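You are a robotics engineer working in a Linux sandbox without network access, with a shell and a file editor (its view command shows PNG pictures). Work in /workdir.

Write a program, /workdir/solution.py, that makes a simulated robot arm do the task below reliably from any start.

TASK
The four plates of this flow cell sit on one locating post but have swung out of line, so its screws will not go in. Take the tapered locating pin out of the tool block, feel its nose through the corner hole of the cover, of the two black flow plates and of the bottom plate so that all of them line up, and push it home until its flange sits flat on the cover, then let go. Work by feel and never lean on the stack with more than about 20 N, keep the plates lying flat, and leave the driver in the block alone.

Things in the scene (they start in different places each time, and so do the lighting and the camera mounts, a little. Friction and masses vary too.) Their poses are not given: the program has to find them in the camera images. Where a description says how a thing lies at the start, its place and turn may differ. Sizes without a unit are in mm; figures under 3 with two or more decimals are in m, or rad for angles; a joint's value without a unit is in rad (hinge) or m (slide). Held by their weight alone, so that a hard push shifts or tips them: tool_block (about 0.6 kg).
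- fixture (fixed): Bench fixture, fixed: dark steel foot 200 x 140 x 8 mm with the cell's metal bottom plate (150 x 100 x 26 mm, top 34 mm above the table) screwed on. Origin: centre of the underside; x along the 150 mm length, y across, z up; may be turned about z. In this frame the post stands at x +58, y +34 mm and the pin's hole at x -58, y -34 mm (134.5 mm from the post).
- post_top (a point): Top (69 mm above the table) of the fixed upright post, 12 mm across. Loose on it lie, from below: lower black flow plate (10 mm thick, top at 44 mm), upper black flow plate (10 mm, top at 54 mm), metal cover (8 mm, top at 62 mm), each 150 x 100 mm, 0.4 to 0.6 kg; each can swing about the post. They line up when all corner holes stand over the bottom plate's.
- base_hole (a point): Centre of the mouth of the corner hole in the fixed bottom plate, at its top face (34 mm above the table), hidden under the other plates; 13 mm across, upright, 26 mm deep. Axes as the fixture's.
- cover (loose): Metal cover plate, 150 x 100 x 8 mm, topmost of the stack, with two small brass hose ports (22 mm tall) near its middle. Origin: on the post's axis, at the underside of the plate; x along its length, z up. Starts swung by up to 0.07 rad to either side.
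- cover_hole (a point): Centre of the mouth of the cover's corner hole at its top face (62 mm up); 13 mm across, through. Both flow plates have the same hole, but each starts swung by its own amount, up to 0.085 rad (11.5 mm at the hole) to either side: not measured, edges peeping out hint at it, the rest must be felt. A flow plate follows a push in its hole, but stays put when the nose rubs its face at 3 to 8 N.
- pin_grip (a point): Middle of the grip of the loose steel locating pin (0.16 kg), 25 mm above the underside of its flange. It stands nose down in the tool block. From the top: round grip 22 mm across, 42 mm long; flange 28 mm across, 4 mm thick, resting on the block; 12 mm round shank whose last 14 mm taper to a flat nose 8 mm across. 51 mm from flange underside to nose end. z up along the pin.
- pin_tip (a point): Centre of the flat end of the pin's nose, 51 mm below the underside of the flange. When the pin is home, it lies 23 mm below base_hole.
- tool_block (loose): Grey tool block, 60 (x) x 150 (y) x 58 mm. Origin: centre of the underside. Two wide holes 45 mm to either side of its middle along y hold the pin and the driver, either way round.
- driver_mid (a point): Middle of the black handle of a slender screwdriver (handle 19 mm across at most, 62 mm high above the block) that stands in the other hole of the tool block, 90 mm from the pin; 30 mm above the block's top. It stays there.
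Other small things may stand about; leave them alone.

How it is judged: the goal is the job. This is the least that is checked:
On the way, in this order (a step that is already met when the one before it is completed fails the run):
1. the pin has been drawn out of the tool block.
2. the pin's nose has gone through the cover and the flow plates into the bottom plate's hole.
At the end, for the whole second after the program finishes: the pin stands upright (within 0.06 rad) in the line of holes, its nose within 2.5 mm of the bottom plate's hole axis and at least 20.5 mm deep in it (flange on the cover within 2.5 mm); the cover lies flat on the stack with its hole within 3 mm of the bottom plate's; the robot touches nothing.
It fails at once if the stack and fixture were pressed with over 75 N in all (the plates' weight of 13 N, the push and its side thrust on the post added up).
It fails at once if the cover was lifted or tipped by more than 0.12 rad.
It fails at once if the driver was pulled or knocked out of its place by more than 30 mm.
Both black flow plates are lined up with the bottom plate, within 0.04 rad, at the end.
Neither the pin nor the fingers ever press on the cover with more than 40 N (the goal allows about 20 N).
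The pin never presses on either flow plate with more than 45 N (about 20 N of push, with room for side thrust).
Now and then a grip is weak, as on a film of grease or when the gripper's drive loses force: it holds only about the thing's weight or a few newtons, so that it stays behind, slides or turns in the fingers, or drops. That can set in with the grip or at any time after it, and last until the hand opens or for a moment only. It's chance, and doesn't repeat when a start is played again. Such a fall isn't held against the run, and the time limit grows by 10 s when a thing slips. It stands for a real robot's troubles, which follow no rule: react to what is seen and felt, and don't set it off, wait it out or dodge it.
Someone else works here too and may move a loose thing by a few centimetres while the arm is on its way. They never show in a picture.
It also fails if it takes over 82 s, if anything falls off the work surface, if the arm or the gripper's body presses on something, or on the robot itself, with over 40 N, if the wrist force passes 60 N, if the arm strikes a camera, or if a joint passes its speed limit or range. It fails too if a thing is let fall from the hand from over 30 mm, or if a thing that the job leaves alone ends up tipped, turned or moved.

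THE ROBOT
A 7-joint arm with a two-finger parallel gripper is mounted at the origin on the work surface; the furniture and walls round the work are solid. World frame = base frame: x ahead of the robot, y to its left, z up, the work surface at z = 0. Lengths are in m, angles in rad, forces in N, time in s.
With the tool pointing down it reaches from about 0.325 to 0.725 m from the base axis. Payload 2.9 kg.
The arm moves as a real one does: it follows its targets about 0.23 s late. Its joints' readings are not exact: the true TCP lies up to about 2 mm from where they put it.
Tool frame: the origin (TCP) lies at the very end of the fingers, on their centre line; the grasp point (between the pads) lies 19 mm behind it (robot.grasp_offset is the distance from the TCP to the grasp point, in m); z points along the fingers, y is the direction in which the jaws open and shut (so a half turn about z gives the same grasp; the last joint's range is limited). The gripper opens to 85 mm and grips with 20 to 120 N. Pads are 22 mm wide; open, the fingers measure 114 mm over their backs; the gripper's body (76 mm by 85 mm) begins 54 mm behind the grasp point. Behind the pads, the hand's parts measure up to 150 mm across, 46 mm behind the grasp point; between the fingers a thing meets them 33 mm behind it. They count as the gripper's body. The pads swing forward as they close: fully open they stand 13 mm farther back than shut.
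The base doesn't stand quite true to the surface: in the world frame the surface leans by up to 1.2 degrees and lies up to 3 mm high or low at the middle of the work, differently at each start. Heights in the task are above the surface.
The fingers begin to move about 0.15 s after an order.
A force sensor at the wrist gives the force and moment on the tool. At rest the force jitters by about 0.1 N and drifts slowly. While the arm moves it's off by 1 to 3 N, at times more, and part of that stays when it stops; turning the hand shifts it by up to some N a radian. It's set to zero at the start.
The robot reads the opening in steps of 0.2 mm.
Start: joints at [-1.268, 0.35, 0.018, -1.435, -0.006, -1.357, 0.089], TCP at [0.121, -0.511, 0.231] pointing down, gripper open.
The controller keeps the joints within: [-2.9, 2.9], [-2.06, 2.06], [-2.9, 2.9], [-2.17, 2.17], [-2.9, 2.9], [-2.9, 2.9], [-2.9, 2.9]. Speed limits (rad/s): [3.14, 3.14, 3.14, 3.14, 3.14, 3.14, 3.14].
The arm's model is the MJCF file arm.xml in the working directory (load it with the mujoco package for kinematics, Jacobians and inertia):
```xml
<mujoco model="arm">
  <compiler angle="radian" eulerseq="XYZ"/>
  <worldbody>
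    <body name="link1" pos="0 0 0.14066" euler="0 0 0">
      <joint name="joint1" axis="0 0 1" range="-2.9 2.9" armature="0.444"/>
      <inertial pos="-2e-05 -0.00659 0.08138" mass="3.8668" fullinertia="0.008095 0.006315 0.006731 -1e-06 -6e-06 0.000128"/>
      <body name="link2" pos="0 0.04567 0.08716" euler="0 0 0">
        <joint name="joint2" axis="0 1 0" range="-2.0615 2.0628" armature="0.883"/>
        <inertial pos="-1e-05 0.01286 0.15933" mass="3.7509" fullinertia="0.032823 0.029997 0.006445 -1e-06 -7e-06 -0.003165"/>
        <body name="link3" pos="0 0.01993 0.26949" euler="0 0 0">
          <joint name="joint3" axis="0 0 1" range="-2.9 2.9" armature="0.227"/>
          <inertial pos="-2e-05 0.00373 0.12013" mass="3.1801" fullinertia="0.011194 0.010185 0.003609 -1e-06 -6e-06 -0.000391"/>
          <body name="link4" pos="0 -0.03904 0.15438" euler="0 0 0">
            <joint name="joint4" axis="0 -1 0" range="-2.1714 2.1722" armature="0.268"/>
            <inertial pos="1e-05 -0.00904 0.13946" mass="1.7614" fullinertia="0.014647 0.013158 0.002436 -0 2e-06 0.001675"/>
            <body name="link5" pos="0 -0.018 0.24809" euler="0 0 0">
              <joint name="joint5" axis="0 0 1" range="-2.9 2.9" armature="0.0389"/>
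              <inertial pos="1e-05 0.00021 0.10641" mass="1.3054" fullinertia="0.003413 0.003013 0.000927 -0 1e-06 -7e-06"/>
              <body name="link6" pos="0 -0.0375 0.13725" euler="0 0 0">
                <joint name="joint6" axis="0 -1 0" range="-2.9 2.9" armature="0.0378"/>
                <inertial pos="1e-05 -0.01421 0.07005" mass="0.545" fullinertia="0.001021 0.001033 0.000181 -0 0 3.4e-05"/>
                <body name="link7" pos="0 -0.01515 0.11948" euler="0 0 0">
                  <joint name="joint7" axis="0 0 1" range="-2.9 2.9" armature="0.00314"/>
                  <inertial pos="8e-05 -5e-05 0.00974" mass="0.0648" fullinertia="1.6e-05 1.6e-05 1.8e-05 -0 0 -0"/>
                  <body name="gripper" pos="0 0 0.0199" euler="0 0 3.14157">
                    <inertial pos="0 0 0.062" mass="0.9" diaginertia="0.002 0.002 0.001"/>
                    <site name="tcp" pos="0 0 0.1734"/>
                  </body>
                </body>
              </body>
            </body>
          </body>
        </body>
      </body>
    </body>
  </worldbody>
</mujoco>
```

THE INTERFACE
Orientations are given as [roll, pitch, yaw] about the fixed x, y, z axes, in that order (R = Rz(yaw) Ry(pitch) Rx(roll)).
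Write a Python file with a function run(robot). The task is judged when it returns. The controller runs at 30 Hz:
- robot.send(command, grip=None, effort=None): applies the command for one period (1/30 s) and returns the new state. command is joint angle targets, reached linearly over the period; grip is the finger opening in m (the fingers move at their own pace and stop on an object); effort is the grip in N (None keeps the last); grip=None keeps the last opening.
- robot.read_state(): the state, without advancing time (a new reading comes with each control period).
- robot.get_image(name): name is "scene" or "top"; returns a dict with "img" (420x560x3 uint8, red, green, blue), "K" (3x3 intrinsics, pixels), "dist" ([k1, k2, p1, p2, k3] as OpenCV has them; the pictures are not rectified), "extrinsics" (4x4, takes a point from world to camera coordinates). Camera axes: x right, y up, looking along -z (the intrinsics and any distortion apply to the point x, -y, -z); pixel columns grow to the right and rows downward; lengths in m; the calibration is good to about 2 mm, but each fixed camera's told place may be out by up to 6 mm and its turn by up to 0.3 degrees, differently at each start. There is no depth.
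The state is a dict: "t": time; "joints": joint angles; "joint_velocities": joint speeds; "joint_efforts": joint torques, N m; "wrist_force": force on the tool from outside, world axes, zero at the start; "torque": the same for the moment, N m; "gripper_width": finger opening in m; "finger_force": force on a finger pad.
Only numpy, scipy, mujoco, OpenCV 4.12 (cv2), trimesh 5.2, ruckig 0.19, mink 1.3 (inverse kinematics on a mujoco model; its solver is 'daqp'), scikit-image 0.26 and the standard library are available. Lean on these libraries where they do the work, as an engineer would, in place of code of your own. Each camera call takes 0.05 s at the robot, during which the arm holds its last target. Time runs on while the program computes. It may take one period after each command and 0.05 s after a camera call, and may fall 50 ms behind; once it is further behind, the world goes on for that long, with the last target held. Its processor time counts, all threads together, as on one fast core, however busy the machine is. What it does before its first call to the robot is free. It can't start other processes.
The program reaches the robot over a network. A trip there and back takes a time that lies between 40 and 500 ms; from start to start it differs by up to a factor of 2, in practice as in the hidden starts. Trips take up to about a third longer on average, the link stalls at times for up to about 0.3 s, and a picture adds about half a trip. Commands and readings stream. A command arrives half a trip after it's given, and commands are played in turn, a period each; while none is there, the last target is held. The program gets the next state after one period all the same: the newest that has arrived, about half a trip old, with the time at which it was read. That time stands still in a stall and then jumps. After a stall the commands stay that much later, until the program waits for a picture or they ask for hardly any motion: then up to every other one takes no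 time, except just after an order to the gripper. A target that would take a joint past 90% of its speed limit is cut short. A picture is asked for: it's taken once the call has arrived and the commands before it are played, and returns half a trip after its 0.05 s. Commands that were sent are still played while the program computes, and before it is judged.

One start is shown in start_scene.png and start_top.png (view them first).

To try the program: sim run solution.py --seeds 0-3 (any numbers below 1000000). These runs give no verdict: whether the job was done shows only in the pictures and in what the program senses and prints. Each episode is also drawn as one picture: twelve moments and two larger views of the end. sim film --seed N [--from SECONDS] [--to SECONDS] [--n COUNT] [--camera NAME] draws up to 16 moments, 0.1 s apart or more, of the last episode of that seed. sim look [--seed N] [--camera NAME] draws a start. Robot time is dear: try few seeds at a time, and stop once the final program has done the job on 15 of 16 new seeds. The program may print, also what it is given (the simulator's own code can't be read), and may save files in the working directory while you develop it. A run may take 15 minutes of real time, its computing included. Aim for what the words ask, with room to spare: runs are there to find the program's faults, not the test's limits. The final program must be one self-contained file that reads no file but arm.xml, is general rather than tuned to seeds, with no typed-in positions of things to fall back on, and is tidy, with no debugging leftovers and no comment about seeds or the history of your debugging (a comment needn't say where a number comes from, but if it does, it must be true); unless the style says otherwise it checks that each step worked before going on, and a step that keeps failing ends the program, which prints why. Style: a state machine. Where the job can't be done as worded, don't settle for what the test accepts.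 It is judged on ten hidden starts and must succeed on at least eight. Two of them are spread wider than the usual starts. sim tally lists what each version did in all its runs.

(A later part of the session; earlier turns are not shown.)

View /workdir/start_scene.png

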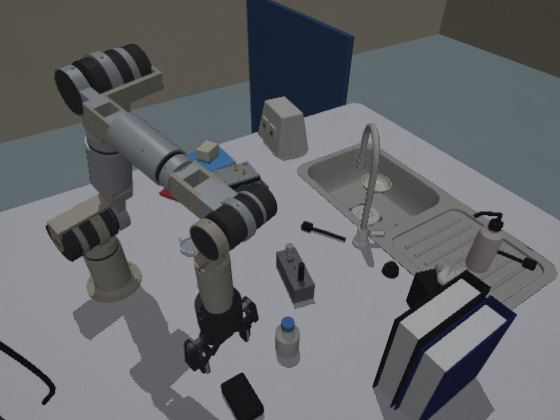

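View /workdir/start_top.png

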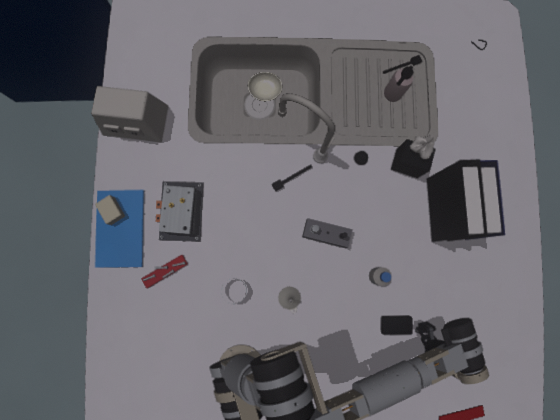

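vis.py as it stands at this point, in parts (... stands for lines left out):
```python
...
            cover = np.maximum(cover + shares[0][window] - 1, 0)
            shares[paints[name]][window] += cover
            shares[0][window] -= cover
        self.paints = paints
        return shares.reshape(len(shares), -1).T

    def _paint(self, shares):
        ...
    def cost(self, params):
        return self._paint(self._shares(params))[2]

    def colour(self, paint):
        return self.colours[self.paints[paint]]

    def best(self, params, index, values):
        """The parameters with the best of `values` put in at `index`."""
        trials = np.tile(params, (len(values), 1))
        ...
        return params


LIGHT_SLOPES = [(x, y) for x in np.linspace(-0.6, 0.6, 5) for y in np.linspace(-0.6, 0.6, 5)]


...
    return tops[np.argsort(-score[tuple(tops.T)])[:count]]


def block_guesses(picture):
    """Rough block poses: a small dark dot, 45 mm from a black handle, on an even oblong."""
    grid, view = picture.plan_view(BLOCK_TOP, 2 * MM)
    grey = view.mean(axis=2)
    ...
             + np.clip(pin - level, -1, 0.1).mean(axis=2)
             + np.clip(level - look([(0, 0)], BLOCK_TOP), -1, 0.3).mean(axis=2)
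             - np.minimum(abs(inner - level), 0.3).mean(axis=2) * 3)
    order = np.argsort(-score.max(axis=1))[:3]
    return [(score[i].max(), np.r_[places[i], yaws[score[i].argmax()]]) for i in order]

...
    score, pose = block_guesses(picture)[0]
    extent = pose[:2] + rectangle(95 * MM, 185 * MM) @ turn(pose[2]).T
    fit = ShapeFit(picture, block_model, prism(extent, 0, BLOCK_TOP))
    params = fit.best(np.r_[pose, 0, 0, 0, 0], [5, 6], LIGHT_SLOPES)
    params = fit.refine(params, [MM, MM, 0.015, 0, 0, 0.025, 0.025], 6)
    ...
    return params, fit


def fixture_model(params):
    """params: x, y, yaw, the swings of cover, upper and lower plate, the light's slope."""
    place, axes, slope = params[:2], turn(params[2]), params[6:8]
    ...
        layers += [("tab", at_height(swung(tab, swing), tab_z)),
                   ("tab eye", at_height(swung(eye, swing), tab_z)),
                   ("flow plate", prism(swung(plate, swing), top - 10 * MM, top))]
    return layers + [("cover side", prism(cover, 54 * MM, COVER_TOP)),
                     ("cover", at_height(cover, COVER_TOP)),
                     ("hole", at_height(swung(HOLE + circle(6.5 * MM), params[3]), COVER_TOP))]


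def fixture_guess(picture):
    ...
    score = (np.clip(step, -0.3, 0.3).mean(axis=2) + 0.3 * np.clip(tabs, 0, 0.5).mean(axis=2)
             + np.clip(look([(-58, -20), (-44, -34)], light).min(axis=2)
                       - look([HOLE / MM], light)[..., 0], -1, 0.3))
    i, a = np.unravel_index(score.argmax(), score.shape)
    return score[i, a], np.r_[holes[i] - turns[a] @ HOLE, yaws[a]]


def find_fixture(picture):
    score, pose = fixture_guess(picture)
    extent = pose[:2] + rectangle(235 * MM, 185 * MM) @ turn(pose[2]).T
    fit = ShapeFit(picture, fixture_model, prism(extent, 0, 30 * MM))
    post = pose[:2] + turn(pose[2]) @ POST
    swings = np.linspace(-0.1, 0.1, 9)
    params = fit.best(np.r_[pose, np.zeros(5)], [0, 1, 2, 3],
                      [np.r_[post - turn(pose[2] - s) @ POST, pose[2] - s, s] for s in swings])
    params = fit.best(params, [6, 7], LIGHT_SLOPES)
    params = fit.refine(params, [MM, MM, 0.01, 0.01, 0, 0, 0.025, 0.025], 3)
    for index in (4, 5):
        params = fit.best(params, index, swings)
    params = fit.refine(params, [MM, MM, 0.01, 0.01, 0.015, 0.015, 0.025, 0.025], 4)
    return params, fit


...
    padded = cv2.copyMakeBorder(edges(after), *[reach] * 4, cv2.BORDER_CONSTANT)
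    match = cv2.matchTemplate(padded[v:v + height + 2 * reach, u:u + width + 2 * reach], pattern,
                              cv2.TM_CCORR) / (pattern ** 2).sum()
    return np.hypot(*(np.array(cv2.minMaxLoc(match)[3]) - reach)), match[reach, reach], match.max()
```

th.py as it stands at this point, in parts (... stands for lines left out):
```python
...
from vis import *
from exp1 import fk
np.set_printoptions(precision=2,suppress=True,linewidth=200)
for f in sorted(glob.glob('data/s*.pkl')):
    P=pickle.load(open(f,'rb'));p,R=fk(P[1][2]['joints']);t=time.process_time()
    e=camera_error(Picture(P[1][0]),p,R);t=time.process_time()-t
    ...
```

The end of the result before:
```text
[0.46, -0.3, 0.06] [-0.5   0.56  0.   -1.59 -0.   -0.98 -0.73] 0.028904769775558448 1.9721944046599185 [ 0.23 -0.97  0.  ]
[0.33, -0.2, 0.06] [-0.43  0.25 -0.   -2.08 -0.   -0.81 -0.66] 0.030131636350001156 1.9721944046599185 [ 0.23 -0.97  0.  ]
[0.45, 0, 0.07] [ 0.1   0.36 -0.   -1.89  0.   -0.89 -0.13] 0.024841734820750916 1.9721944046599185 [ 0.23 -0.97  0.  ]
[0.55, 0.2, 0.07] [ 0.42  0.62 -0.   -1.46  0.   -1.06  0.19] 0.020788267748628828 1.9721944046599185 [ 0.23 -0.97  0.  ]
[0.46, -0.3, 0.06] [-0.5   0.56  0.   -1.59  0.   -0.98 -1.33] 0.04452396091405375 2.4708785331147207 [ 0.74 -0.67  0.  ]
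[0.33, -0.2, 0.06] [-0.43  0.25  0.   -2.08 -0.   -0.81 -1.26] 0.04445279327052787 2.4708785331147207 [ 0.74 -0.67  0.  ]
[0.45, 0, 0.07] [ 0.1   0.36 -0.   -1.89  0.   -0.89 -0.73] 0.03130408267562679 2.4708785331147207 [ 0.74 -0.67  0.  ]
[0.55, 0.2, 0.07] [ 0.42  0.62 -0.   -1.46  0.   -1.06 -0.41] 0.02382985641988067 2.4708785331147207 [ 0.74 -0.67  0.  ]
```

```bash
cd /workdir; sim run exp5.py --seeds 1
cat > p5.py <<'E'
import pickle,numpy as np,cv2,pl,mujoco
from scipy.signal import lfilter
L,P=pickle.load(open('data/e5.pkl','rb'))
qc=L[:,13:20];q=L[:,20:27];tau=L[:,27:34];t=L[:,0]
m=mujoco.MjModel.from_xml_path('arm.xml');D=mujoco.MjData(m);g=[]
for x in q: D.qpos=x;mujoco.mj_forward(m,D);g.append(D.qfrc_bias.copy())
g=np.array(g);Kp=np.array([1150,2400,1150,1150,400,400,100.])
tt=np.arange(t[0],t[-1],.002);a=np.exp(-.002/.185)
r=np.array([np.interp(t,tt,lfilter([1-a],[1,-a],np.interp(tt-.105,t,qc[:,j])-qc[0,j]))+qc[0,j] for j in range(7)]).T
I=(tau-g-Kp*(r-q))/Kp*1e3
k=t>10
pl.plot(t[k],[('z',np.minimum(L[k][:,[3,6]],.13)*1e3),('err',np.clip(L[k,4:7]-L[k,1:4],-.005,.005)*1e3),('F',L[k,7:10]),('r-q 1246',((r-q)[k][:,[0,1,3,5]]*1e3).clip(-8,8)),('I 1246',I[k][:,[0,1,3,5]].clip(-9,9)),('u',((tau-g)/Kp*1e3)[k][:,[0,1,3,5]].clip(-9,9)),('w',L[k,34].clip(.02,.025)*1e3),('ff',L[k,35])],'m.png',H=200)
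z=lambda a:cv2.resize(cv2.convertScaleAbs(a[110:290,200:320,::-1],alpha=1.3),None,fx=3.3,fy=3.3,interpolation=1)
z2=lambda a:cv2.resize(cv2.convertScaleAbs(a[150:310,170:350,::-1],alpha=1.3),None,fx=2.2,fy=2.2,interpolation=1)
cv2.imwrite('m2.png',np.vstack([np.hstack([z(p[1]['img']) for p in P[2:]]),np.hstack([z2(p[0]['img']) for p in P[2:]])]))
E
python p5.py
```

View /workdir/m.png

View /workdir/m2.png

```text
seed 1: ran (52.24 s, 2.09 s of it while the program computed)
  peaks (forces smoothed over 0.04 s; joint_speed as a share of its limit): {'wrist_N': 9.58, 'joint_speed': 0.31}
  printed:
    [-0.00290861  0.00611066  0.        ] [ 4.70061295e-01 -1.79755967e-01  3.18699880e+00  1.08350801e-03
      3.89700623e-05 -1.50665357e-01  1.76643068e-01] [ 0.53488486  0.06110419  0.26499712  0.00488644  0.02261213 -0.01285423
     -0.26435468  0.51270211]
    touch 14.8083 [ 471.93408487 -224.97872467   56.68731691]
    {'t': 16.975, 'joints': array([-3.59866329e-01,  5.06270776e-01,  2.75473533e-04, -1.67601757e+00,
           -3.67034457e-05, -9.57137045e-01, -1.15495730e+00]), 'joint_velocities': array([ 0.00345086, -0.00023493, -0.00231741,  0.00168413,  0.00023924,
           -0.0013861 ,  0.00022749]), 'joint_efforts': array([  0.97580388, -37.92197315,  -0.5196074 ,  14.48233933,
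            -1.41381197,  -0.91559164,  -0.09910148]), 'wrist_force': array([-4.16764686e-01,  4.42243969e+00,  1.02838125e-03]), 'torque': array([ 0.04591405, -0.01866316,  0.06364229]), 'finger_force': 78.20241093635559, 'gripper_width': 0.020295999999999998}
    touch 30.275 [499.95761571  15.81961043 118.5781058 ]
    touch 36.15 [488.39895525  12.6521098  110.49177904]
    touch 44.8167 [490.00007678  11.39201874  97.80515473]
    touch 50.35 [486.83275877  13.99068445  99.66867961]
seed 1 drawn, picture: /workdir/pics/film_16_1.png
1 run
```

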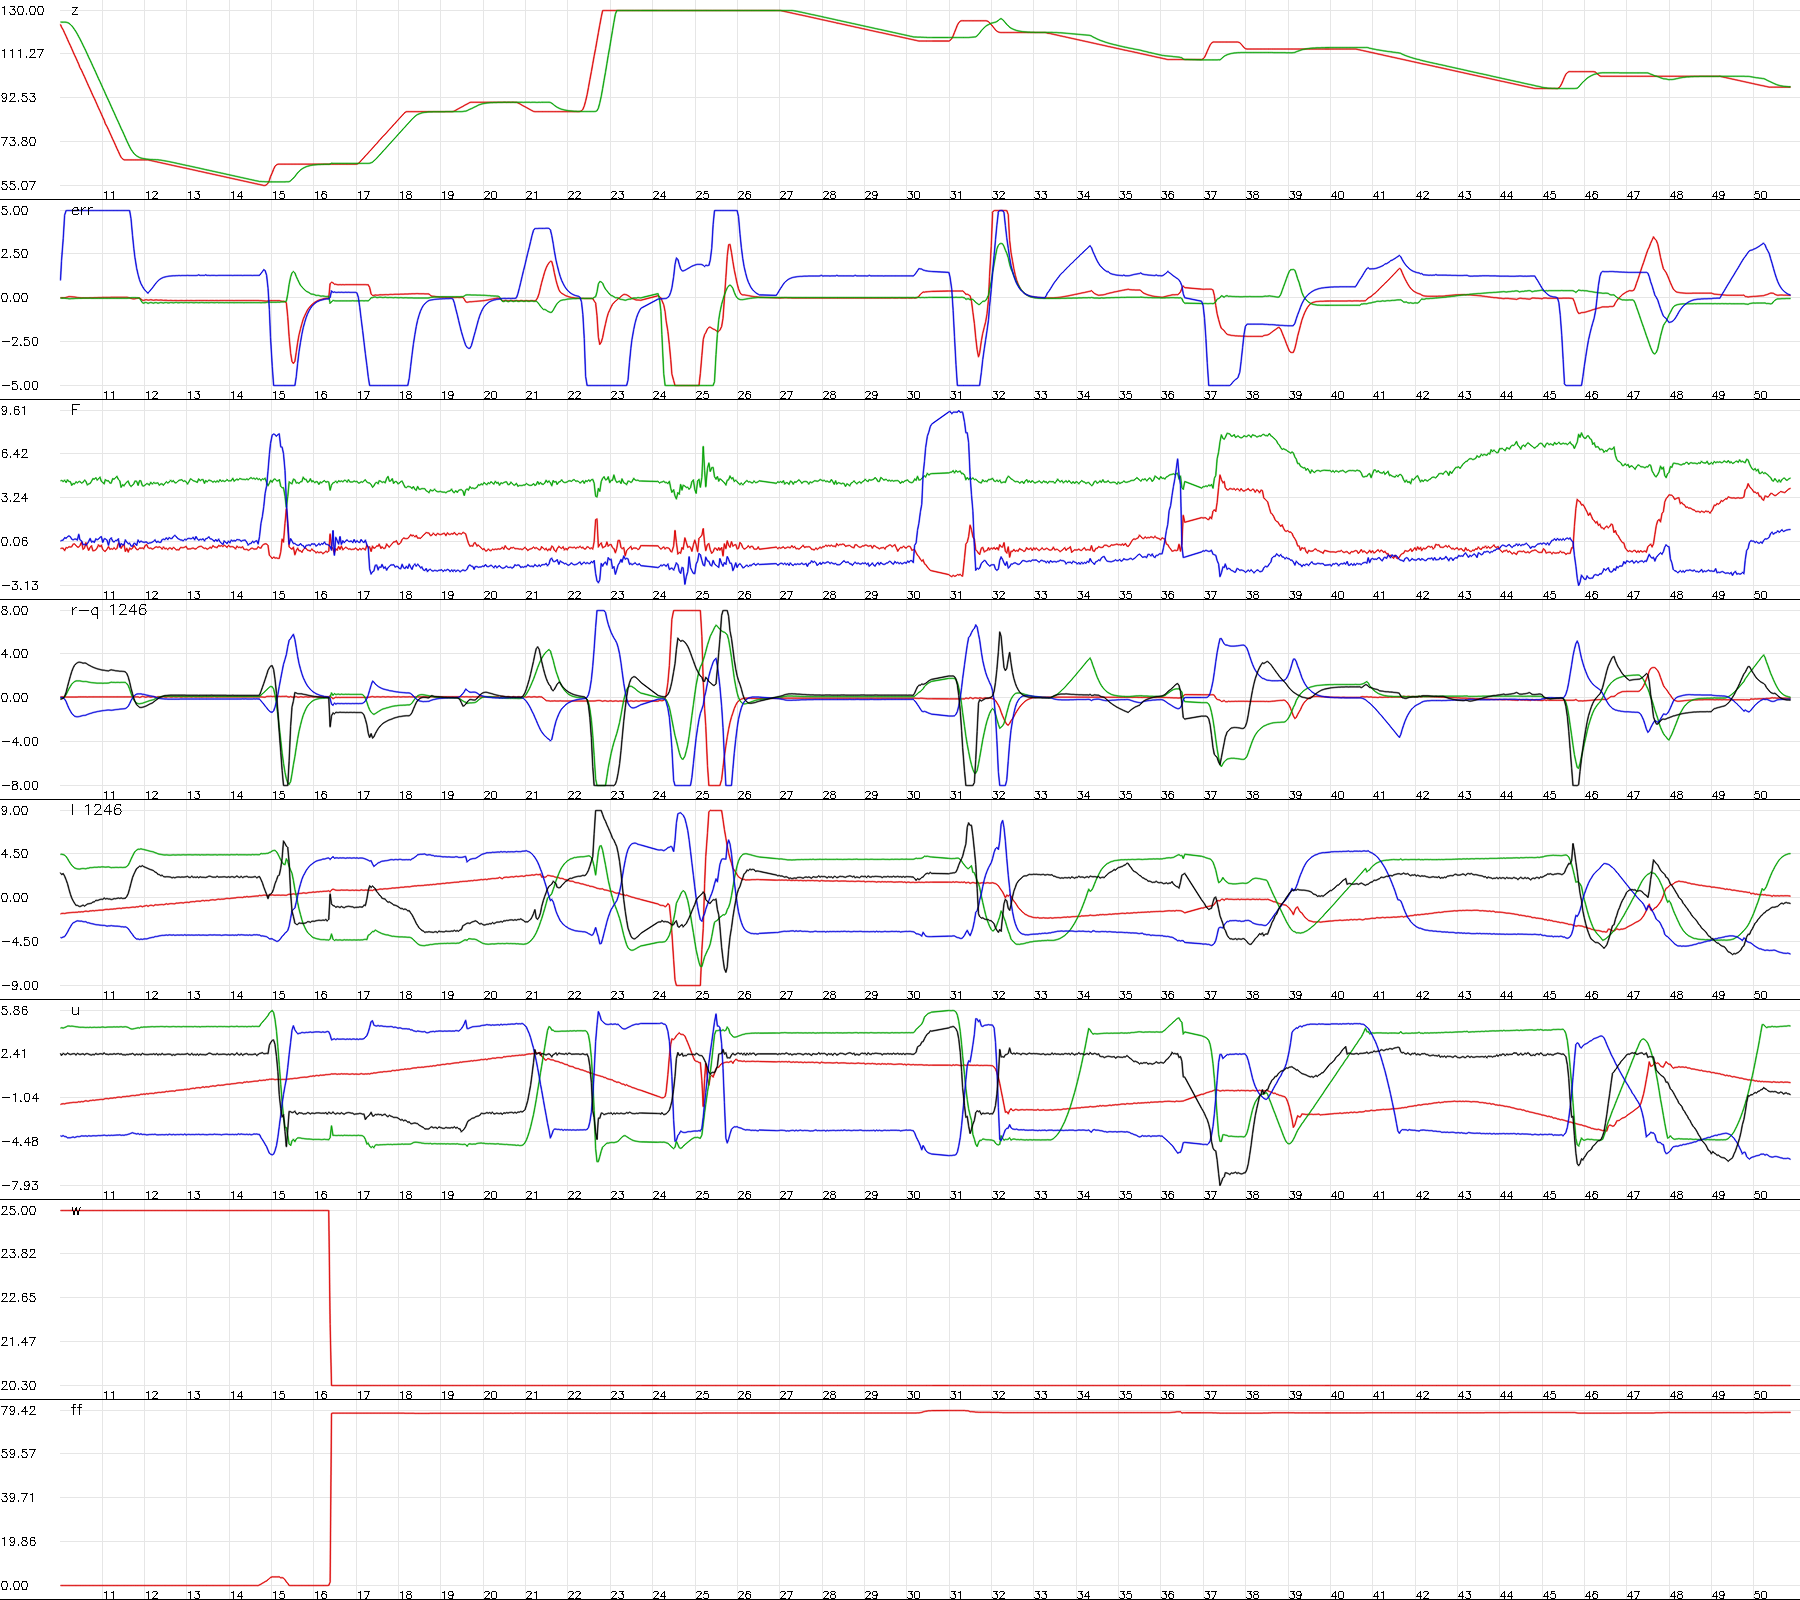

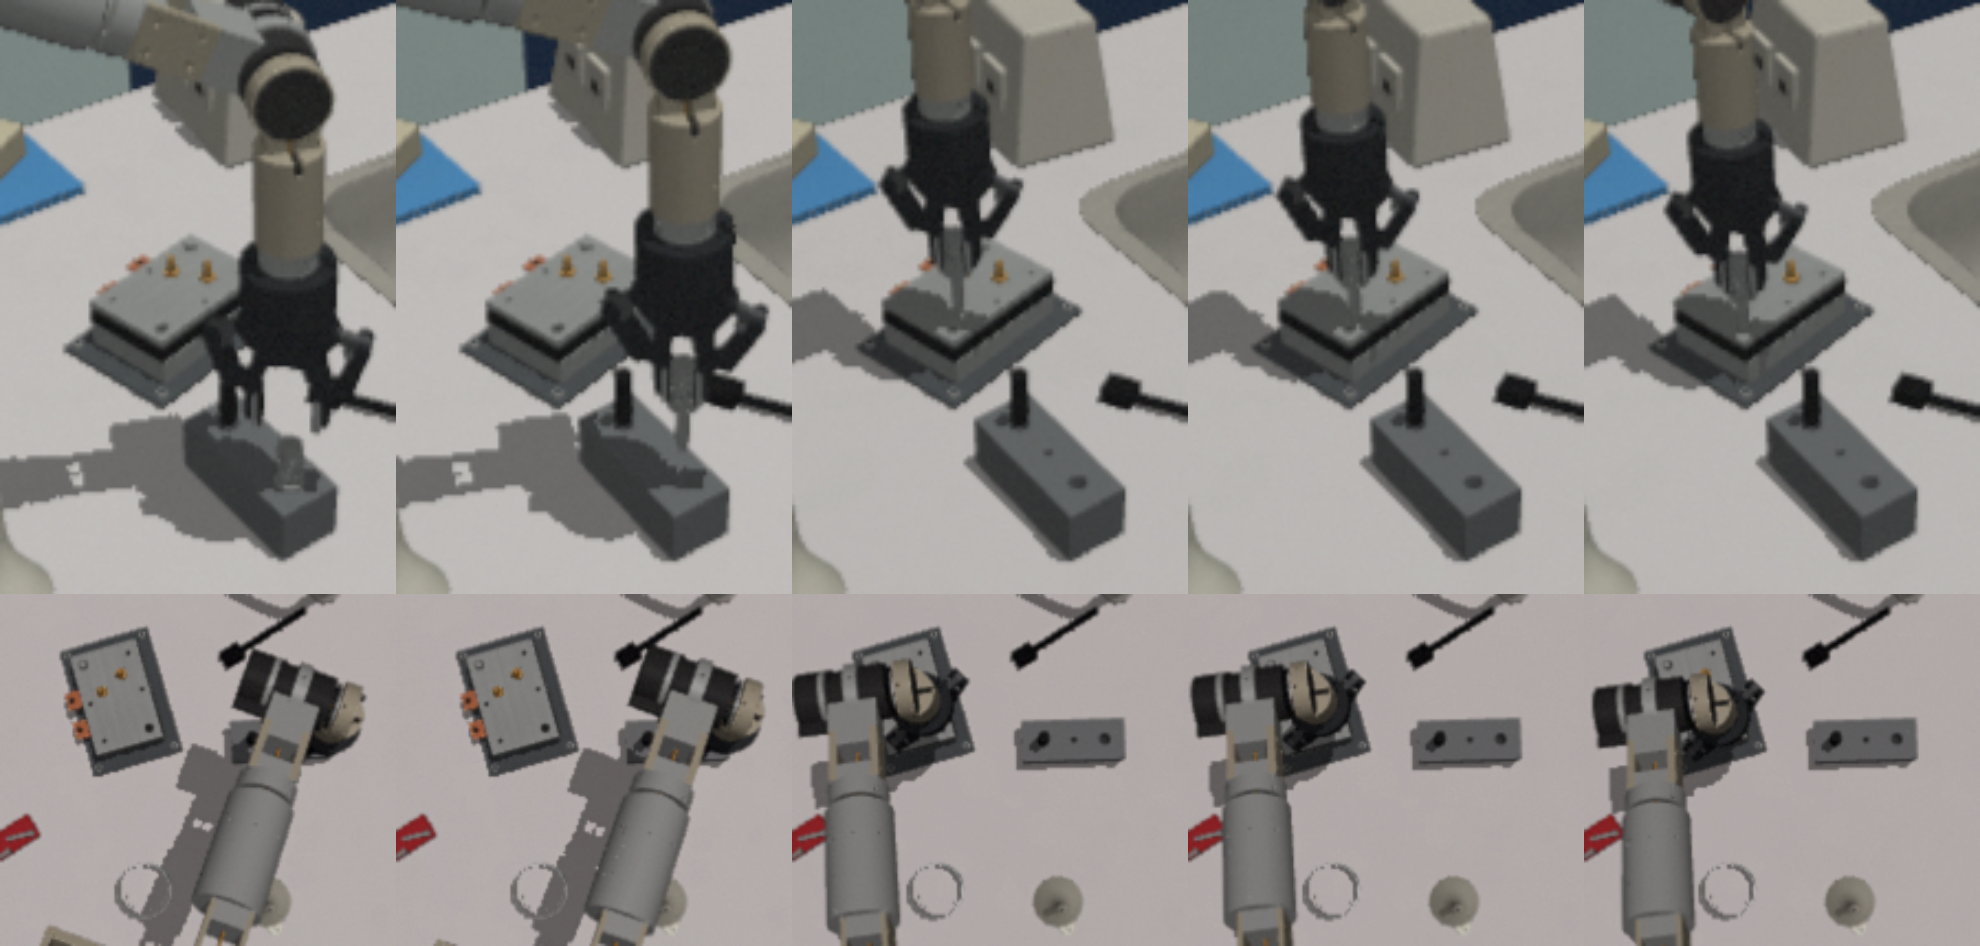

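```bash
cd /workdir; cat > head.py <<'E'
"""Line up the plates of a flow cell with its tapered locating pin.

The top camera, corrected by a sighting of the robot's own hand, finds the tool block, the
fixture and the swing of each plate. The fingertips gauge the heights of cover and block. The
pin's nose is then worked down through the four holes by touch: lower it, and if it lands on a
plate, lift it a little, move it to the likeliest place for that plate's hole and lower it again.
"""
from collections import Counter, deque

import cv2
import mink
import mujoco
import numpy as np
from ruckig import InputParameter, Ruckig, Trajectory
from scipy.ndimage import convolve
from scipy.optimize import least_squares
from scipy.spatial.transform import Rotation
from scipy.special import expit

MM = 1e-3
PERIOD = 1 / 30
UP = np.array([0.0, 0.0, 1.0])
WORK_X, WORK_Y = (0.24, 0.76), (-0.56, 0.56)  # the part of the bench that is searched

# The flow cell, in the fixture's frame.
POST = np.array([58, 34]) * MM
HOLE = -POST
ARC_RADIUS = np.linalg.norm(HOLE - POST)
COVER_TOP = 62 * MM
PLATES = ("cover", "upper flow plate", "lower flow plate", "bottom plate")
FACE_DEPTHS = np.array([0, 8, 18, 28]) * MM  # of each plate's top, below the cover's
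CAPTURE = 2.5 * MM  # the nose enters a hole from this far off its axis
# Measured in the top camera's pictures: the cover's screw holes, and x and z of the orange tabs.
SCREW_HOLES = np.array([[-58, 34], [0, 39], [0, -39], [58, -34]]) * MM
TABS = {"lower": (-29.7 * MM, 41 * MM), "upper": (14.2 * MM, 51 * MM)}

# The tool block and the pin.
BLOCK_TOP = 58 * MM
PIN_TOP = BLOCK_TOP + 46 * MM
SHANK = 51 * MM
FLANGE = 4 * MM
FLANGE_GAP = 1.2 * MM  # left below the fingertips, so that a slipping pin soon stops on them
NOSE_REACH = SHANK + FLANGE + FLANGE_GAP  # from the TCP to the nose

# The hand.
OPENING = 44 * MM
TIP_RETREAT = 2 * MM  # of the fingertips at that opening
GRIP_FORCE = 80.0
PIN_WIDTHS = (18 * MM, 24 * MM)  # openings read with the pin's grip between the pads
SIGHTING_PLACE = np.array([0.46, 0.0, 0.18])
SIGHTING_ANGLE = 0.95  # between the fingers and the top camera's line of sight
# Half of the shut hand's outline as seen at that angle: (y, z) in mm in the tool frame.
HAND_EDGES = [((37.8, -162), (37.7, -124)), ((60.6, -91), (61.6, -80)), ((59, -73.4), (32, -38.6)),
              ((27, -35.7), (19, -35.9)), ((13, -26), (12.7, -6))]

# The joint servos, identified from small test moves.
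SERVO_LAG = 0.15  # s, the part of the lag that is made up for by leading the target
SERVO_GAIN = np.array([1150, 2400, 1150, 1150, 400, 400, 100])  # N m / rad
SERVO_RESET = 4.0  # 1 / s, rate of their integral action
JOINT_FRICTION = np.array([2.1, 10.3, 2.4, 4.7, 1.0, 0.9, 0.0])  # N m

# Touching.
TOUCH_SPEED = 5 * MM
TOUCH_FORCE = 2.5
PROBE_FORCE = 8.0
SEAT_FORCE = 14.0
BUMP_FORCE = 6.0
PROBE_LIFT = 3 * MM
TRAVEL_HEIGHT = 0.155  # of the empty hand, clear of the driver


class StepFailed(Exception):
    """A step did not work; the message says why."""


E
python - <<'E'
s=open('vis.py').read()
s=s[s.index('# -------'):]
s=s.replace('''    return layers + [("cover side", prism(cover, 54 * MM, COVER_TOP)),
                     ("cover", at_height(cover, COVER_TOP)),
                     ("hole", at_height(swung(HOLE + circle(6.5 * MM), params[3]), COVER_TOP))]
''','''    layers += [("cover side", prism(cover, 54 * MM, COVER_TOP)),
               ("cover", at_height(cover, COVER_TOP)),
               ("hole", at_height(swung(HOLE + circle(6.5 * MM), params[3]), COVER_TOP))]
    return layers + [("screw hole", at_height(swung(at + circle(3 * MM), params[3]), COVER_TOP))
                     for at in SCREW_HOLES]
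''')
a=s.index("    order = np.argsort(-score.max");b=s.index("def fixture_model")
s=s[:a]+'''    i, a = np.unravel_index(score.argmax(), score.shape)
    if score[i, a] < 0.78:
        raise StepFailed("no tool block with the pin in it is to be seen")
    return np.r_[places[i], yaws[a]]


def find_block(picture):
    """The parameters of block_model that fit the picture."""
    pose = block_guess(picture)
    extent = pose[:2] + rectangle(95 * MM, 185 * MM) @ turn(pose[2]).T
    fit = ShapeFit(picture, block_model, prism(extent, 0, BLOCK_TOP))
    params = fit.refine(np.r_[pose, 0, 0, 0, 0], [MM, MM, 0.015, 0, 0, 0, 0], 2)
    params = fit.best(params, [5, 6], light_slopes(0.6, 7))
    params = fit.refine(params, [MM, MM, 0.015, 0, 0, 0.025, 0.025], 5)
    return fit.refine(params, [MM, MM, 0.015, MM, MM, 0, 0], 2)


'''+s[b:]
s=s.replace("def block_guesses","def block_guess").replace("Rough block poses","Rough block pose")
s=s.replace("LIGHT_SLOPES = [(x, y) for x in np.linspace(-0.6, 0.6, 5) for y in np.linspace(-0.6, 0.6, 5)]",'''def light_slopes(steepest, count):
    span = np.linspace(-steepest, steepest, count)
    return [(x, y) for x in span for y in span]''').replace("LIGHT_SLOPES","light_slopes(0.6, 5)")
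s=s.replace('''    return score[i, a], np.r_[holes[i]''','''    if score[i, a] < 0.55:
        raise StepFailed("the flow cell is not to be seen")
    return np.r_[holes[i]''').replace('''    score, pose = fixture_guess(picture)''','''    """The parameters of fixture_model that fit the picture."""
    pose = fixture_guess(picture)''').replace('''    params = fit.refine(params, [MM, MM, 0.01, 0.01, 0.015, 0.015, 0.025, 0.025], 4)
    return params, fit''','''    return fit.refine(params, [MM, MM, 0.01, 0.01, 0.015, 0.015, 0.025, 0.025], 4)''')
s=s.replace("    return np.hypot(*(np.array(cv2.minMaxLoc(match)[3]) - reach)), match[reach, reach], match.max()","    return np.hypot(*(np.array(cv2.minMaxLoc(match)[3]) - reach))")
s=s.replace('''    def colour(self, paint):
        return self.colours[self.paints[paint]]

''','').replace("        self.paints = paints\n","")
open('vision.py','w').write(s)
E
cat > main.py <<'E'


# ---------------------------------------------------------------- motion

def hand_down(yaw):
    return Rotation.from_euler("xyz", [np.pi, 0, yaw]).as_matrix()


class Arm:
    """Cartesian moves of a point `reach` ahead of the TCP, and what is felt on the way."""

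    def __init__(self, robot):
        self.robot = robot
        self.model = mujoco.MjModel.from_xml_path("arm.xml")
        self.data = mujoco.MjData(self.model)
        self.config = mink.Configuration(self.model)
        self.frame = mink.FrameTask("tcp", "site", 1.0, 0.3, lm_damping=1e-6)
        self.elbow = mink.PostureTask(self.model, cost=[0, 0, 0.01, 0, 0, 0, 0])
        self.elbow.set_target(np.zeros(7))
        self.reach = 0.0
        self.opening = None
        self.zero = np.zeros(3)
        self.forces = deque(maxlen=6)
        self.stale = 0
        self._take(robot.read_state())
        self.joints = self.reference = self.state["joints"].copy()
        self.preload = np.zeros(7)
        self.target, self.axes = self.place.copy(), self.actual_axes

    def _take(self, state):
        self.state = state
        self.data.qpos[:] = state["joints"]
        mujoco.mj_forward(self.model, self.data)
        self.actual_axes = self.data.site_xmat[0].reshape(3, 3).copy()
        self.place = self.data.site_xpos[0] + self.reach * self.actual_axes[:, 2]
        self.forces.append(state["wrist_force"])
        self.force = state["wrist_force"] - self.zero

    def _solve(self, target, axes):
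        self.config.update(self.joints)
        self.frame.set_target(mink.SE3.from_rotation_and_translation(
            mink.SO3.from_matrix(axes), target - self.reach * axes[:, 2]))
        for _ in range(2):
            change = mink.solve_ik(self.config, [self.frame, self.elbow], 1.0, "daqp", damping=1e-8)
            self.config.integrate_inplace(change, 1.0)
        return self.config.q

    def set_reach(self, reach):
        self.target = self.target + (reach - self.reach) * self.axes[:, 2]
        self.reach = reach
        self._take(self.state)

    def mean_force(self):
        return np.mean(self.forces, axis=0) - self.zero

    def tare(self):
        self.zero = np.mean(self.forces, axis=0)
        self.force = np.zeros(3)

    def step(self, target, axes=None):
        """One control period toward the pose."""
        axes = self.axes if axes is None else axes
        joints = self._solve(target, axes)
        if abs(joints - self.joints).max() > 2.2 * PERIOD:
            raise StepFailed("the arm cannot reach the wanted pose smoothly")
        self.joints, self.target, self.axes = joints, np.array(target), axes
        reference = joints + self.preload
        command = reference + (reference - self.reference) * SERVO_LAG / PERIOD
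        self.reference = reference
        self.preload = self.preload * np.exp(-SERVO_RESET * PERIOD)
        state = self.robot.send(command, self.opening, GRIP_FORCE)
        self.stale = self.stale + 1 if state["t"] == self.state["t"] else 0
        self._take(state)

    def wait(self, seconds):
        for _ in range(round(seconds / PERIOD)):
            self.step(self.target)

    def wait_until(self, done, seconds):
        for _ in range(round(seconds / PERIOD)):
            self.step(self.target)
            if done():
                return True
        return False

    def settle(self, within=0.4 * MM, seconds=1.2):
        return self.wait_until(lambda: np.linalg.norm(self.place - self.target) < within, seconds)

    def break_friction(self, direction):
        """Winds up the joints that must reverse, so that all of them set off together."""
        rates = self._solve(self.target + MM * direction / np.linalg.norm(direction),
                            self.axes) - self.joints
        way = np.sign(rates) * (abs(rates) > 0.2e-3)
        borne = self.state["joint_efforts"] - self.data.qfrc_bias
        self.preload = way * np.maximum(0.9 * JOINT_FRICTION - way * borne, 0) / SERVO_GAIN

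    def move(self, goal, axes=None, speed=0.45, accel=1.0, stop=None):
        """Moves in a straight line; gives up and returns False as soon as `stop()` holds."""
        start, start_axes = self.target, self.axes
        axes = start_axes if axes is None else axes
        spin = Rotation.from_matrix(axes @ start_axes.T).as_rotvec()
        length = max(np.linalg.norm(goal - start), 0.3 * np.linalg.norm(spin))
        if length < 0.05 * MM:
            return True
        if np.linalg.norm(spin) < 0.01:
            self.break_friction(goal - start)
        limits, profile = InputParameter(1), Trajectory(1)
        limits.target_position = [length]
        limits.max_velocity, limits.max_acceleration, limits.max_jerk = [speed], [accel], [5 * accel]
        Ruckig(1).calculate(limits, profile)
        for time in np.arange(PERIOD, profile.duration + PERIOD, PERIOD):
            share = profile.at_time(min(time, profile.duration))[0][0] / length
            self.step(start + share * (goal - start),
                      Rotation.from_rotvec(share * spin).as_matrix() @ start_axes)
            if stop:
                self.wait_for_news()
                if stop():
                    return False
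        return True

    def move_to_height(self, z, **how):
        return self.move(np.r_[self.target[:2], z], **how)

    def wait_for_news(self):
        """Holds still while the link stalls, rather than feel with old readings."""
        while self.stale > 1:
            self.step(self.target)

    def touch_down(self, lowest):
        """Lowers until something is felt and returns its height, or None."""
        self.break_friction(-UP)
        while self.target[2] > lowest:
            self.step(self.target - UP * TOUCH_SPEED * PERIOD)
            self.wait_for_news()
            if self.force[2] > TOUCH_FORCE:
                height = self.place[2]
                self.wait(0.15)
                return height
        return None

    def bumped(self):
        return np.linalg.norm(self.force) > BUMP_FORCE

    def holds_pin(self):
        return PIN_WIDTHS[0] < self.state["gripper_width"] < PIN_WIDTHS[1]


class HoleSearch:
    """Where a plate's hole may be, as (along, across) the arc on which it swings."""

    CELL = 0.5 * MM

    def __init__(self, centre, spread, span):
        along, across = (np.arange(-round(s / self.CELL), round(s / self.CELL) + 1) for s in span)
        offsets = np.stack(np.meshgrid(along, across, indexing="ij"), axis=-1) * self.CELL
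        self.places = centre + offsets
        self.belief = (1 + ((offsets / spread) ** 2).sum(axis=-1) / 4) ** -2.5
        near = np.arange(-6, 7) * self.CELL
        self.window = self._entry_chance(np.hypot(*np.meshgrid(near, near)))

    @staticmethod
    def _entry_chance(distance):
        return 0.97 * expit((CAPTURE - 0.2 * MM - distance) / (0.25 * MM))

    def _chance_from(self, place):
        return self._entry_chance(np.linalg.norm(self.places - place, axis=-1))

    def best_try(self):
        chance = convolve(self.belief, self.window, mode="constant")
        return self.places[np.unravel_index(chance.argmax(), chance.shape)]

    def missed(self, place):
        self.belief *= 1 - self._chance_from(place)

    def entered(self, place):
        """The hole's likeliest centre, given that the nose went in at `place`."""
        belief = self.belief * self._chance_from(place) + 1e-30
        return np.tensordot(belief, self.places, 2) / belief.sum()


# ---------------------------------------------------------------- the job

class Job:
    """The state machine: each state is a method that returns the next state."""

    MAX_VISITS = {"survey": 5, "lower_nose": 24, "shift_nose": 24}

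    def __init__(self, robot):
        self.robot = robot
        self.arm = Arm(robot)
        self.lookout = self.arm.target, self.arm.axes
        self.camera_error = None
        self.cover_z = None

    def say(self, text):
        print(f"[{self.arm.state['t']:5.1f} s] {text}")

    def run(self):
        visits = Counter()
        state = self.survey
        try:
            while state:
                name = state.__name__
                visits[name] += 1
                if visits[name] > self.MAX_VISITS.get(name, 5):
                    raise StepFailed("it has been tried too often")
                state = state()
        except StepFailed as reason:
            self.say(f"giving up in {name}: {reason}")

    # Geometry

    def true_place(self, seen, height):
        """Corrects a place seen at a nominal height for the gauged height of the bench."""
        rise = 0.0 if self.cover_z is None else self.cover_z - COVER_TOP
        return seen + (self.eye[:2] - seen) * rise / (self.eye[2] - height)

    def post(self):
        return self.true_place(self.fixture[:2] + turn(self.fixture[2]) @ POST, COVER_TOP)

    def from_arc(self, spot):
        """World x, y of a spot (along, across) the arc; (0, 0) is the bottom plate's hole."""
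        spoke = (HOLE - POST) * (1 + spot[1] / ARC_RADIUS)
        return self.post() + turn(self.fixture[2] + spot[0] / ARC_RADIUS) @ spoke

    def to_arc(self, place):
        spoke = complex(*turn(-self.fixture[2]) @ (place[:2] - self.post())) / complex(*HOLE - POST)
        return ARC_RADIUS * np.array([np.angle(spoke), abs(spoke) - 1])

    def seen_hole(self, plate):
        return np.array([np.r_[self.fixture[3:6], 0][plate] * ARC_RADIUS, 0])

    def work_axes(self):
        """Hand down, with the jaws along the arc: plates are then pushed by the pads' faces."""
        return hand_down(self.fixture[2] + np.arctan2(POST[1], POST[0]))

    def pin_place(self):
        seen = self.block[:2] + turn(self.block[2]) @ [0, 45 * MM] + 0.5 * self.block[3:5]
        return self.true_place(seen, PIN_TOP)

    # States

    def survey(self):
        """Photographs the bench with the arm out of the way."""
        self.top_shot = self.robot.get_image("top")
        self.scene = Picture(self.robot.get_image("scene"))
        return self.sight_hand if self.camera_error is None else self.locate

    def sight_hand(self):
        """Shows the shut hand to the top camera, to learn that camera's error."""
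        arm = self.arm
        ray = SIGHTING_PLACE - Picture(self.top_shot).eye
        ray /= np.linalg.norm(ray)
        jaws = np.cross(ray, [0, 1, 0])
        jaws /= np.linalg.norm(jaws)
        fingers = Rotation.from_rotvec(jaws * SIGHTING_ANGLE).apply(ray)
        arm.opening = 0.0
        arm.move(SIGHTING_PLACE, np.c_[np.cross(-jaws, fingers), -jaws, fingers])
        arm.settle(0.6 * MM)
        picture = Picture(self.robot.get_image("top"))
        arm.wait(PERIOD)
        self.camera_error = camera_error(picture, arm.place, arm.actual_axes)
        self.say(f"top camera is off by {np.round(self.camera_error[:2] / MM, 1)} mm")
        return self.locate

    def locate(self):
        picture = Picture(self.top_shot, self.camera_error)
        self.eye = picture.eye
        self.fixture = find_fixture(picture)
        self.block = find_block(picture)
        self.say(f"pin at {np.round(self.pin_place(), 3)}, fixture at {np.round(self.fixture[:3], 3)}, "
                 f"plates swung by {np.round(self.fixture[3:6], 3)} rad")
        return self.gauge_cover if self.cover_z is None else self.approach_pin

    def gauge_cover(self):
        """Finds the cover's height with the fingertips, next to its corner hole."""
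        arm = self.arm
        spot = self.from_arc(self.seen_hole(0) - [0, 14 * MM])
        arm.move(np.r_[spot, TRAVEL_HEIGHT - 20 * MM], self.work_axes())
        arm.move_to_height(COVER_TOP + 10 * MM, speed=0.15)
        arm.settle(1 * MM)
        arm.wait(0.15)
        arm.tare()
        self.cover_z = arm.touch_down(COVER_TOP - 14 * MM)
        if self.cover_z is None:
            raise StepFailed("the cover was not felt where it was seen")
        self.say(f"cover felt at z = {self.cover_z / MM:.1f} mm")
        arm.move_to_height(TRAVEL_HEIGHT, speed=0.25)
        return self.approach_pin

    def approach_pin(self):
        """Hovers over the pin and makes sure that nobody has moved the block."""
        arm = self.arm
        arm.opening = OPENING
        arm.move(np.r_[self.pin_place(), TRAVEL_HEIGHT], self.work_axes())
        arm.move_to_height(self.cover_z - COVER_TOP + PIN_TOP + 28 * MM, speed=0.15)
        arm.wait(0.2)
        if block_shift(self.scene, Picture(self.robot.get_image("scene")), self.block) > 1.5:
            self.say("the block has been moved")
            return self.withdraw
        return self.grip_pin

    def withdraw(self):
        """Takes the open hand back to the lookout."""
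        arm = self.arm
        arm.opening = OPENING
        arm.wait(0.4)
        arm.set_reach(0.0)
        arm.move_to_height(max(arm.target[2], 0.2), speed=0.25)
        arm.move(*self.lookout)
        arm.wait(0.2)
        return self.survey

    def grip_pin(self):
        """Straddles the pin, feels the block's top and shuts the fingers just above the flange."""
        arm = self.arm
        expected = self.cover_z - COVER_TOP + BLOCK_TOP - TIP_RETREAT
        doubt = 2 * MM + 0.021 * np.linalg.norm(self.pin_place() - self.from_arc([0, 0]))
        arm.wait(0.1)
        arm.tare()
        if not (arm.move_to_height(expected + 40 * MM, speed=0.03, accel=0.3, stop=arm.bumped)
                and arm.move_to_height(expected + doubt, speed=0.05, accel=0.3, stop=arm.bumped)):
            self.say("the fingers met something above the block")
            arm.move_to_height(arm.place[2] + 15 * MM)
            return self.withdraw
        height = arm.touch_down(expected - doubt - 3 * MM)
        if height is None:
            self.say("the block was not felt")
            return self.withdraw
        self.grip_z = height + TIP_RETREAT + FLANGE + FLANGE_GAP
        arm.move_to_height(self.grip_z, speed=0.04, accel=0.3)
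        arm.settle()
        arm.opening = 0.0
        arm.wait_until(lambda: arm.state["finger_force"] > 0.8 * GRIP_FORCE, 0.9)
        arm.wait(0.2)
        if not arm.holds_pin():
            self.say(f"the fingers shut to {arm.state['gripper_width'] / MM:.1f} mm, not on the pin")
            return self.withdraw
        self.say(f"pin gripped; block felt {(height - expected) / MM:.1f} mm above the expected")
        return self.draw_pin

    def draw_pin(self):
        """Draws the pin straight out, high enough to pass over the driver."""
        arm = self.arm
        arm.tare()
        arm.set_reach(NOSE_REACH)
        arm.move_to_height(self.grip_z + 75 * MM, speed=0.15, accel=0.5)
        arm.wait(0.2)
        self.say(f"weight {arm.mean_force().round(2)}")
        self.robot.get_image("scene")
        if not arm.holds_pin():
            self.say("the pin stayed behind")
            return self.withdraw
        return self.carry_pin

    def carry_pin(self):
        """Brings the nose to just above the cover's hole."""
        arm = self.arm
        self.plate = 0
        self.offset = np.zeros(2)  # of the holes as felt from the holes as seen
        self.search = HoleSearch(self.seen_hole(0), np.array([1.5, 1.5]) * MM, (10 * MM, 10 * MM))
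        arm.move(np.r_[self.from_arc(self.search.best_try()), arm.target[2]], speed=0.35, accel=0.8)
        arm.move_to_height(self.cover_z + 30 * MM, speed=0.15, accel=0.6)
        arm.wait(0.2)
        self.robot.get_image("scene")
        arm.tare()
        arm.move_to_height(self.cover_z + PROBE_LIFT, speed=0.015, accel=0.3,
                           stop=lambda: arm.force[2] > TOUCH_FORCE)
        return self.lower_nose

    def lower_nose(self):
        """Lowers the nose, yielding sideways to the holes, until it is stopped."""
        arm = self.arm
        arm.break_friction(-UP)
        depths = deque(maxlen=8)
        for _ in range(round(15 / PERIOD)):
            if not arm.holds_pin():
                self.say("the pin is lost")
                return self.withdraw
            depth = self.cover_z - arm.place[2]
            depths.append(depth)
            if self.plate < len(PLATES) and depth > FACE_DEPTHS[self.plate] + 3.5 * MM:
                self.enter_plate()
            gap = np.r_[FACE_DEPTHS, SHANK][self.plate] - depth
            on_face = self.plate < len(PLATES) and gap < 2 * MM
            push = PROBE_FORCE if on_face else SEAT_FORCE
            if (len(depths) == depths.maxlen and depth - depths[0] < 0.15 * MM
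                    and arm.mean_force()[2] > 0.8 * push):
                return self.stopped_at(depth)
            speed = TOUCH_SPEED if gap < 4 * MM else 2 * TOUCH_SPEED
            target = arm.target - UP * speed * np.clip(1 - arm.force[2] / push, -0.5, 1) * PERIOD
            if self.plate > 0:
                target[:2] = self.yielded(target[:2])
            arm.step(target)
            arm.wait_for_news()
        raise StepFailed("the nose found nothing to stop it")

    def yielded(self, target):
        """The level target, eased in the direction in which the holes push the pin."""
        side = self.arm.force[:2]
        excess = max(0.0, 1 - 1.5 / (np.linalg.norm(side) + 1e-9))
        change = side * excess * 0.7 * MM * PERIOD
        ahead = target - self.arm.place[:2]
        return target if np.linalg.norm(ahead) > 1.5 * MM and ahead @ change > 0 else target + change

    def enter_plate(self):
        """Notes that the nose is in the present plate's hole, and turns to the next plate."""
        here = self.to_arc(self.arm.place)
        self.say(f"in the {PLATES[self.plate]}, "
                 f"{np.round((here - self.seen_hole(self.plate)) / MM, 1)} mm from where it was seen")
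        if self.plate == 0:
            self.offset = self.search.entered(here) - self.seen_hole(0)
        self.plate += 1
        if self.plate < len(PLATES):
            self.search = HoleSearch(self.seen_hole(self.plate) + [self.offset[0], 0],
                                     np.array([1.8, 1]) * MM, (20 * MM, 0))

    def stopped_at(self, depth):
        arm = self.arm
        here = self.to_arc(arm.place)
        self.say(f"stopped {depth / MM:.1f} mm deep at {np.round(here / MM, 1)} "
                 f"with {np.round(arm.mean_force(), 1)} N")
        if depth > SHANK - 1.5 * MM:
            return self.release
        if self.plate == len(PLATES):
            raise StepFailed("the pin is jammed in the bottom plate")
        if self.plate == 0:
            self.search.missed(here)
        else:
            self.offset[1] = here[1]
            self.search.missed([here[0], 0])
        return self.shift_nose

    def shift_nose(self):
        """Lifts the nose off the face and takes it, with the plates above, to the next try."""
        arm = self.arm
        spot = self.search.best_try() + [0, self.offset[1]]
        face = arm.place[2]
        arm.move_to_height(face + PROBE_LIFT + 2 * MM, speed=0.04, accel=0.4)
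        arm.wait_until(lambda: arm.place[2] > face + 1.5 * MM, 0.6)
        arm.move(np.r_[self.from_arc(spot), face + PROBE_LIFT], speed=0.02, accel=0.15)
        arm.wait_until(lambda: abs(self.to_arc(arm.place)[0] - spot[0]) < 0.4 * MM, 1.0)
        return self.lower_nose

    def release(self):
        """Lets go of the seated pin and leaves it."""
        arm = self.arm
        arm.opening = OPENING
        if not arm.wait_until(lambda: arm.state["gripper_width"] > OPENING - 4 * MM, 2.0):
            raise StepFailed("the fingers do not open")
        arm.move(arm.place + 90 * MM * UP, speed=0.15, accel=0.5)
        arm.settle(1 * MM)
        self.say("the pin is home")
        return None


def run(robot):
    Job(robot).run()
E
cat > logw.py <<'E'


import pickle as _pk
class _W:
    def __init__(s,r): s.r=r;s.log=[];s.pics=[];s.job=None;s.txt=[]
    def read_state(s): return s.r.read_state()
    def get_image(s,n):
        d=s.r.get_image(n);a=s.job.arm;s.pics.append((n,d,a.state,a.target.copy(),a.axes,a.reach));return d
    def send(s,c,g,e):
        a=s.job.arm
        s.log.append(np.r_[a.state['t'],a.target,a.place,a.force,a.state['torque'],a.state['gripper_width'],a.state['finger_force'],a.stale,a.state['wrist_force'],c,a.state['joints'],a.state['joint_efforts']])
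        return s.r.send(c,g,e)
def run(robot):
    w=_W(robot);j=w.job=Job(w)
    try:
        j.run()
        w.get_image('scene');w.get_image('top')
    finally:
        name='data/r%d.pkl'%int(abs(w.pics[0][1]['extrinsics'][0,3])*1e6);print(name)
        _pk.dump((np.array(w.log),w.pics,{k:v for k,v in vars(j).items() if isinstance(v,(np.ndarray,float))}),open(name,'wb'))
E
cat > build.sh <<'E'
cat head.py vision.py main.py > solution.py; cat solution.py logw.py > dev.py
E
cat > pr.py <<'E'
import pickle,numpy as np,cv2,pl,sys
L,P,V=pickle.load(open('data/r%s.pkl'%sys.argv[1],'rb'));a,b=map(float,sys.argv[2:4]);L=L[(L[:,0]>a)&(L[:,0]<b)];t=L[:,0]
z=(L[:,[3,6]]-V['cover_z'])*1e3
ax=V['fixture'][2]+np.arctan2(34,58);R=np.array([[np.sin(ax),-np.cos(ax)],[-np.cos(ax),-np.sin(ax)]])
c=np.median(L[:,4:6],0);X=lambda p:((p-c)@R.T*1e3).clip(-15,15)
pl.plot(t,[('z',z.clip(-60,15)),('along',np.c_[X(L[:,1:3])[:,0],X(L[:,4:6])[:,0]]),('across',np.c_[X(L[:,1:3])[:,1],X(L[:,4:6])[:,1]].clip(-6,6)),('F along across z',np.c_[L[:,7:9]@R.T,L[:,9]]),('w',L[:,13].clip(.015,.03)*1e3),('ff',L[:,14]),('stale',L[:,15])],'m.png',H=210)
E
sh build.sh
cat > fake2.py <<'E'
import numpy as np,pickle,glob,solution as S,time
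np.set_printoptions(precision=2,suppress=True)
class F:
    def __init__(s,P): s.q=np.array([-1.268, 0.35, 0.018, -1.435, -0.006, -1.357, 0.089]);s.t=0;s.mx=0;s.P=P;s.n=0;s.c=s.q;s.g=.085;s.f=0;s.qs=[]
    def read_state(s): return dict(t=s.t,joints=s.q,wrist_force=np.array([0,0,s.f]),torque=np.zeros(3),gripper_width=max(s.g,.0203),finger_force=80,joint_efforts=s.j.arm.data.qfrc_bias.copy() if s.t else 0)
    def send(s,q,grip=None,effort=None):
        s.mx=max(s.mx,abs(q-s.c).max()*30);s.c=q;s.q=s.q+(q-s.q)*.18;s.t+=1/30;s.g=grip;a=s.j.arm;s.qs.append(s.q)
        fl=.011 if a.reach else .062 if grip==0 else .056
        s.f=max(0,fl-a.place[2])*7000;return s.read_state()
    def get_image(s,n):
        s.n+=1;return s.P[1][0] if s.n==3 else s.P[0][n=='scene']
for f in sorted(glob.glob('data/s*.pkl'))[:3]:
    r=F(pickle.load(open(f,'rb')));r.j=S.Job(r);t=time.process_time();r.j.run();print('max cmd speed',r.mx,np.min(r.qs,0),np.max(r.qs,0),time.process_time()-t)
E
OMP_NUM_THREADS=1 python fake2.py
```

```text
[  2.1 s] top camera is off by [ 0.9 -5.7] mm
[  2.1 s] pin at [ 0.5  -0.08], fixture at [0.55 0.14 0.05], plates swung by [ 0.06  0.01 -0.05] rad
[  7.5 s] cover felt at z = 61.3 mm
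[ 14.9 s] pin gripped; block felt 0.1 mm above the expected
[ 16.5 s] weight [0. 0. 0.]
[ 22.0 s] in the cover, [-0.  0.] mm from where it was seen
[ 23.6 s] in the upper flow plate, [6.5 0. ] mm from where it was seen
[ 25.3 s] in the lower flow plate, [14.5 -0. ] mm from where it was seen
[ 27.0 s] in the bottom plate, [ 8. -0.] mm from where it was seen
[ 30.1 s] stopped 52.2 mm deep at [ 8. -0.] with [ 0.   0.  12.5] N
[ 31.3 s] the pin is home
max cmd speed 2.969999735507964 [-1.25  0.32 -0.   -1.74 -0.   -1.64 -0.66] [ 0.28  0.59  0.   -1.38  0.9  -0.91  0.72] 2.2154491399999996
[  2.1 s] top camera is off by [-0.2 -1.5] mm
[  2.1 s] pin at [ 0.49 -0.22], fixture at [ 0.53  0.23 -0.14], plates swung by [ 0.06 -0.04 -0.07] rad
[  7.4 s] cover felt at z = 61.3 mm
[ 16.2 s] pin gripped; block felt 0.1 mm above the expected
[ 17.8 s] weight [0. 0. 0.]
[ 24.0 s] in the cover, [0. 0.] mm from where it was seen
[ 25.5 s] in the upper flow plate, [12.8  0. ] mm from where it was seen
[ 27.3 s] in the lower flow plate, [17.1 -0. ] mm from where it was seen
[ 29.0 s] in the bottom plate, [ 7.4 -0. ] mm from where it was seen
[ 32.1 s] stopped 52.2 mm deep at [ 7.4 -0. ] with [ 0.   0.  12.5] N
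[ 33.3 s] the pin is home
max cmd speed 2.9699997355249983 [-1.25  0.26 -0.   -1.73 -0.   -1.65 -0.73] [ 0.48  0.56  0.   -1.43  0.9  -0.94  0.72] 2.464695536
[  2.1 s] top camera is off by [5.6 0.1] mm
[  2.1 s] pin at [ 0.48 -0.27], fixture at [ 0.62  0.09 -0.25], plates swung by [ 0.02 -0.05 -0.07] rad
[  7.3 s] cover felt at z = 61.3 mm
[ 15.7 s] pin gripped; block felt 0.0 mm above the expected
[ 17.3 s] weight [0. 0. 0.]
[ 23.3 s] in the cover, [-0.  0.] mm from where it was seen
[ 24.8 s] in the upper flow plate, [9.6 0. ] mm from where it was seen
[ 26.6 s] in the lower flow plate, [12.5 -0. ] mm from where it was seen
[ 28.3 s] in the bottom plate, [ 3. -0.] mm from where it was seen
[ 31.4 s] stopped 52.2 mm deep at [ 3. -0.] with [ 0.   0.  12.5] N
[ 32.6 s] the pin is home
max cmd speed 2.969999735527061 [-1.25  0.33 -0.   -1.62 -0.   -1.65 -0.71] [ 0.2   0.61  0.   -1.3   0.9  -0.97  0.72] 2.607168259999999
```

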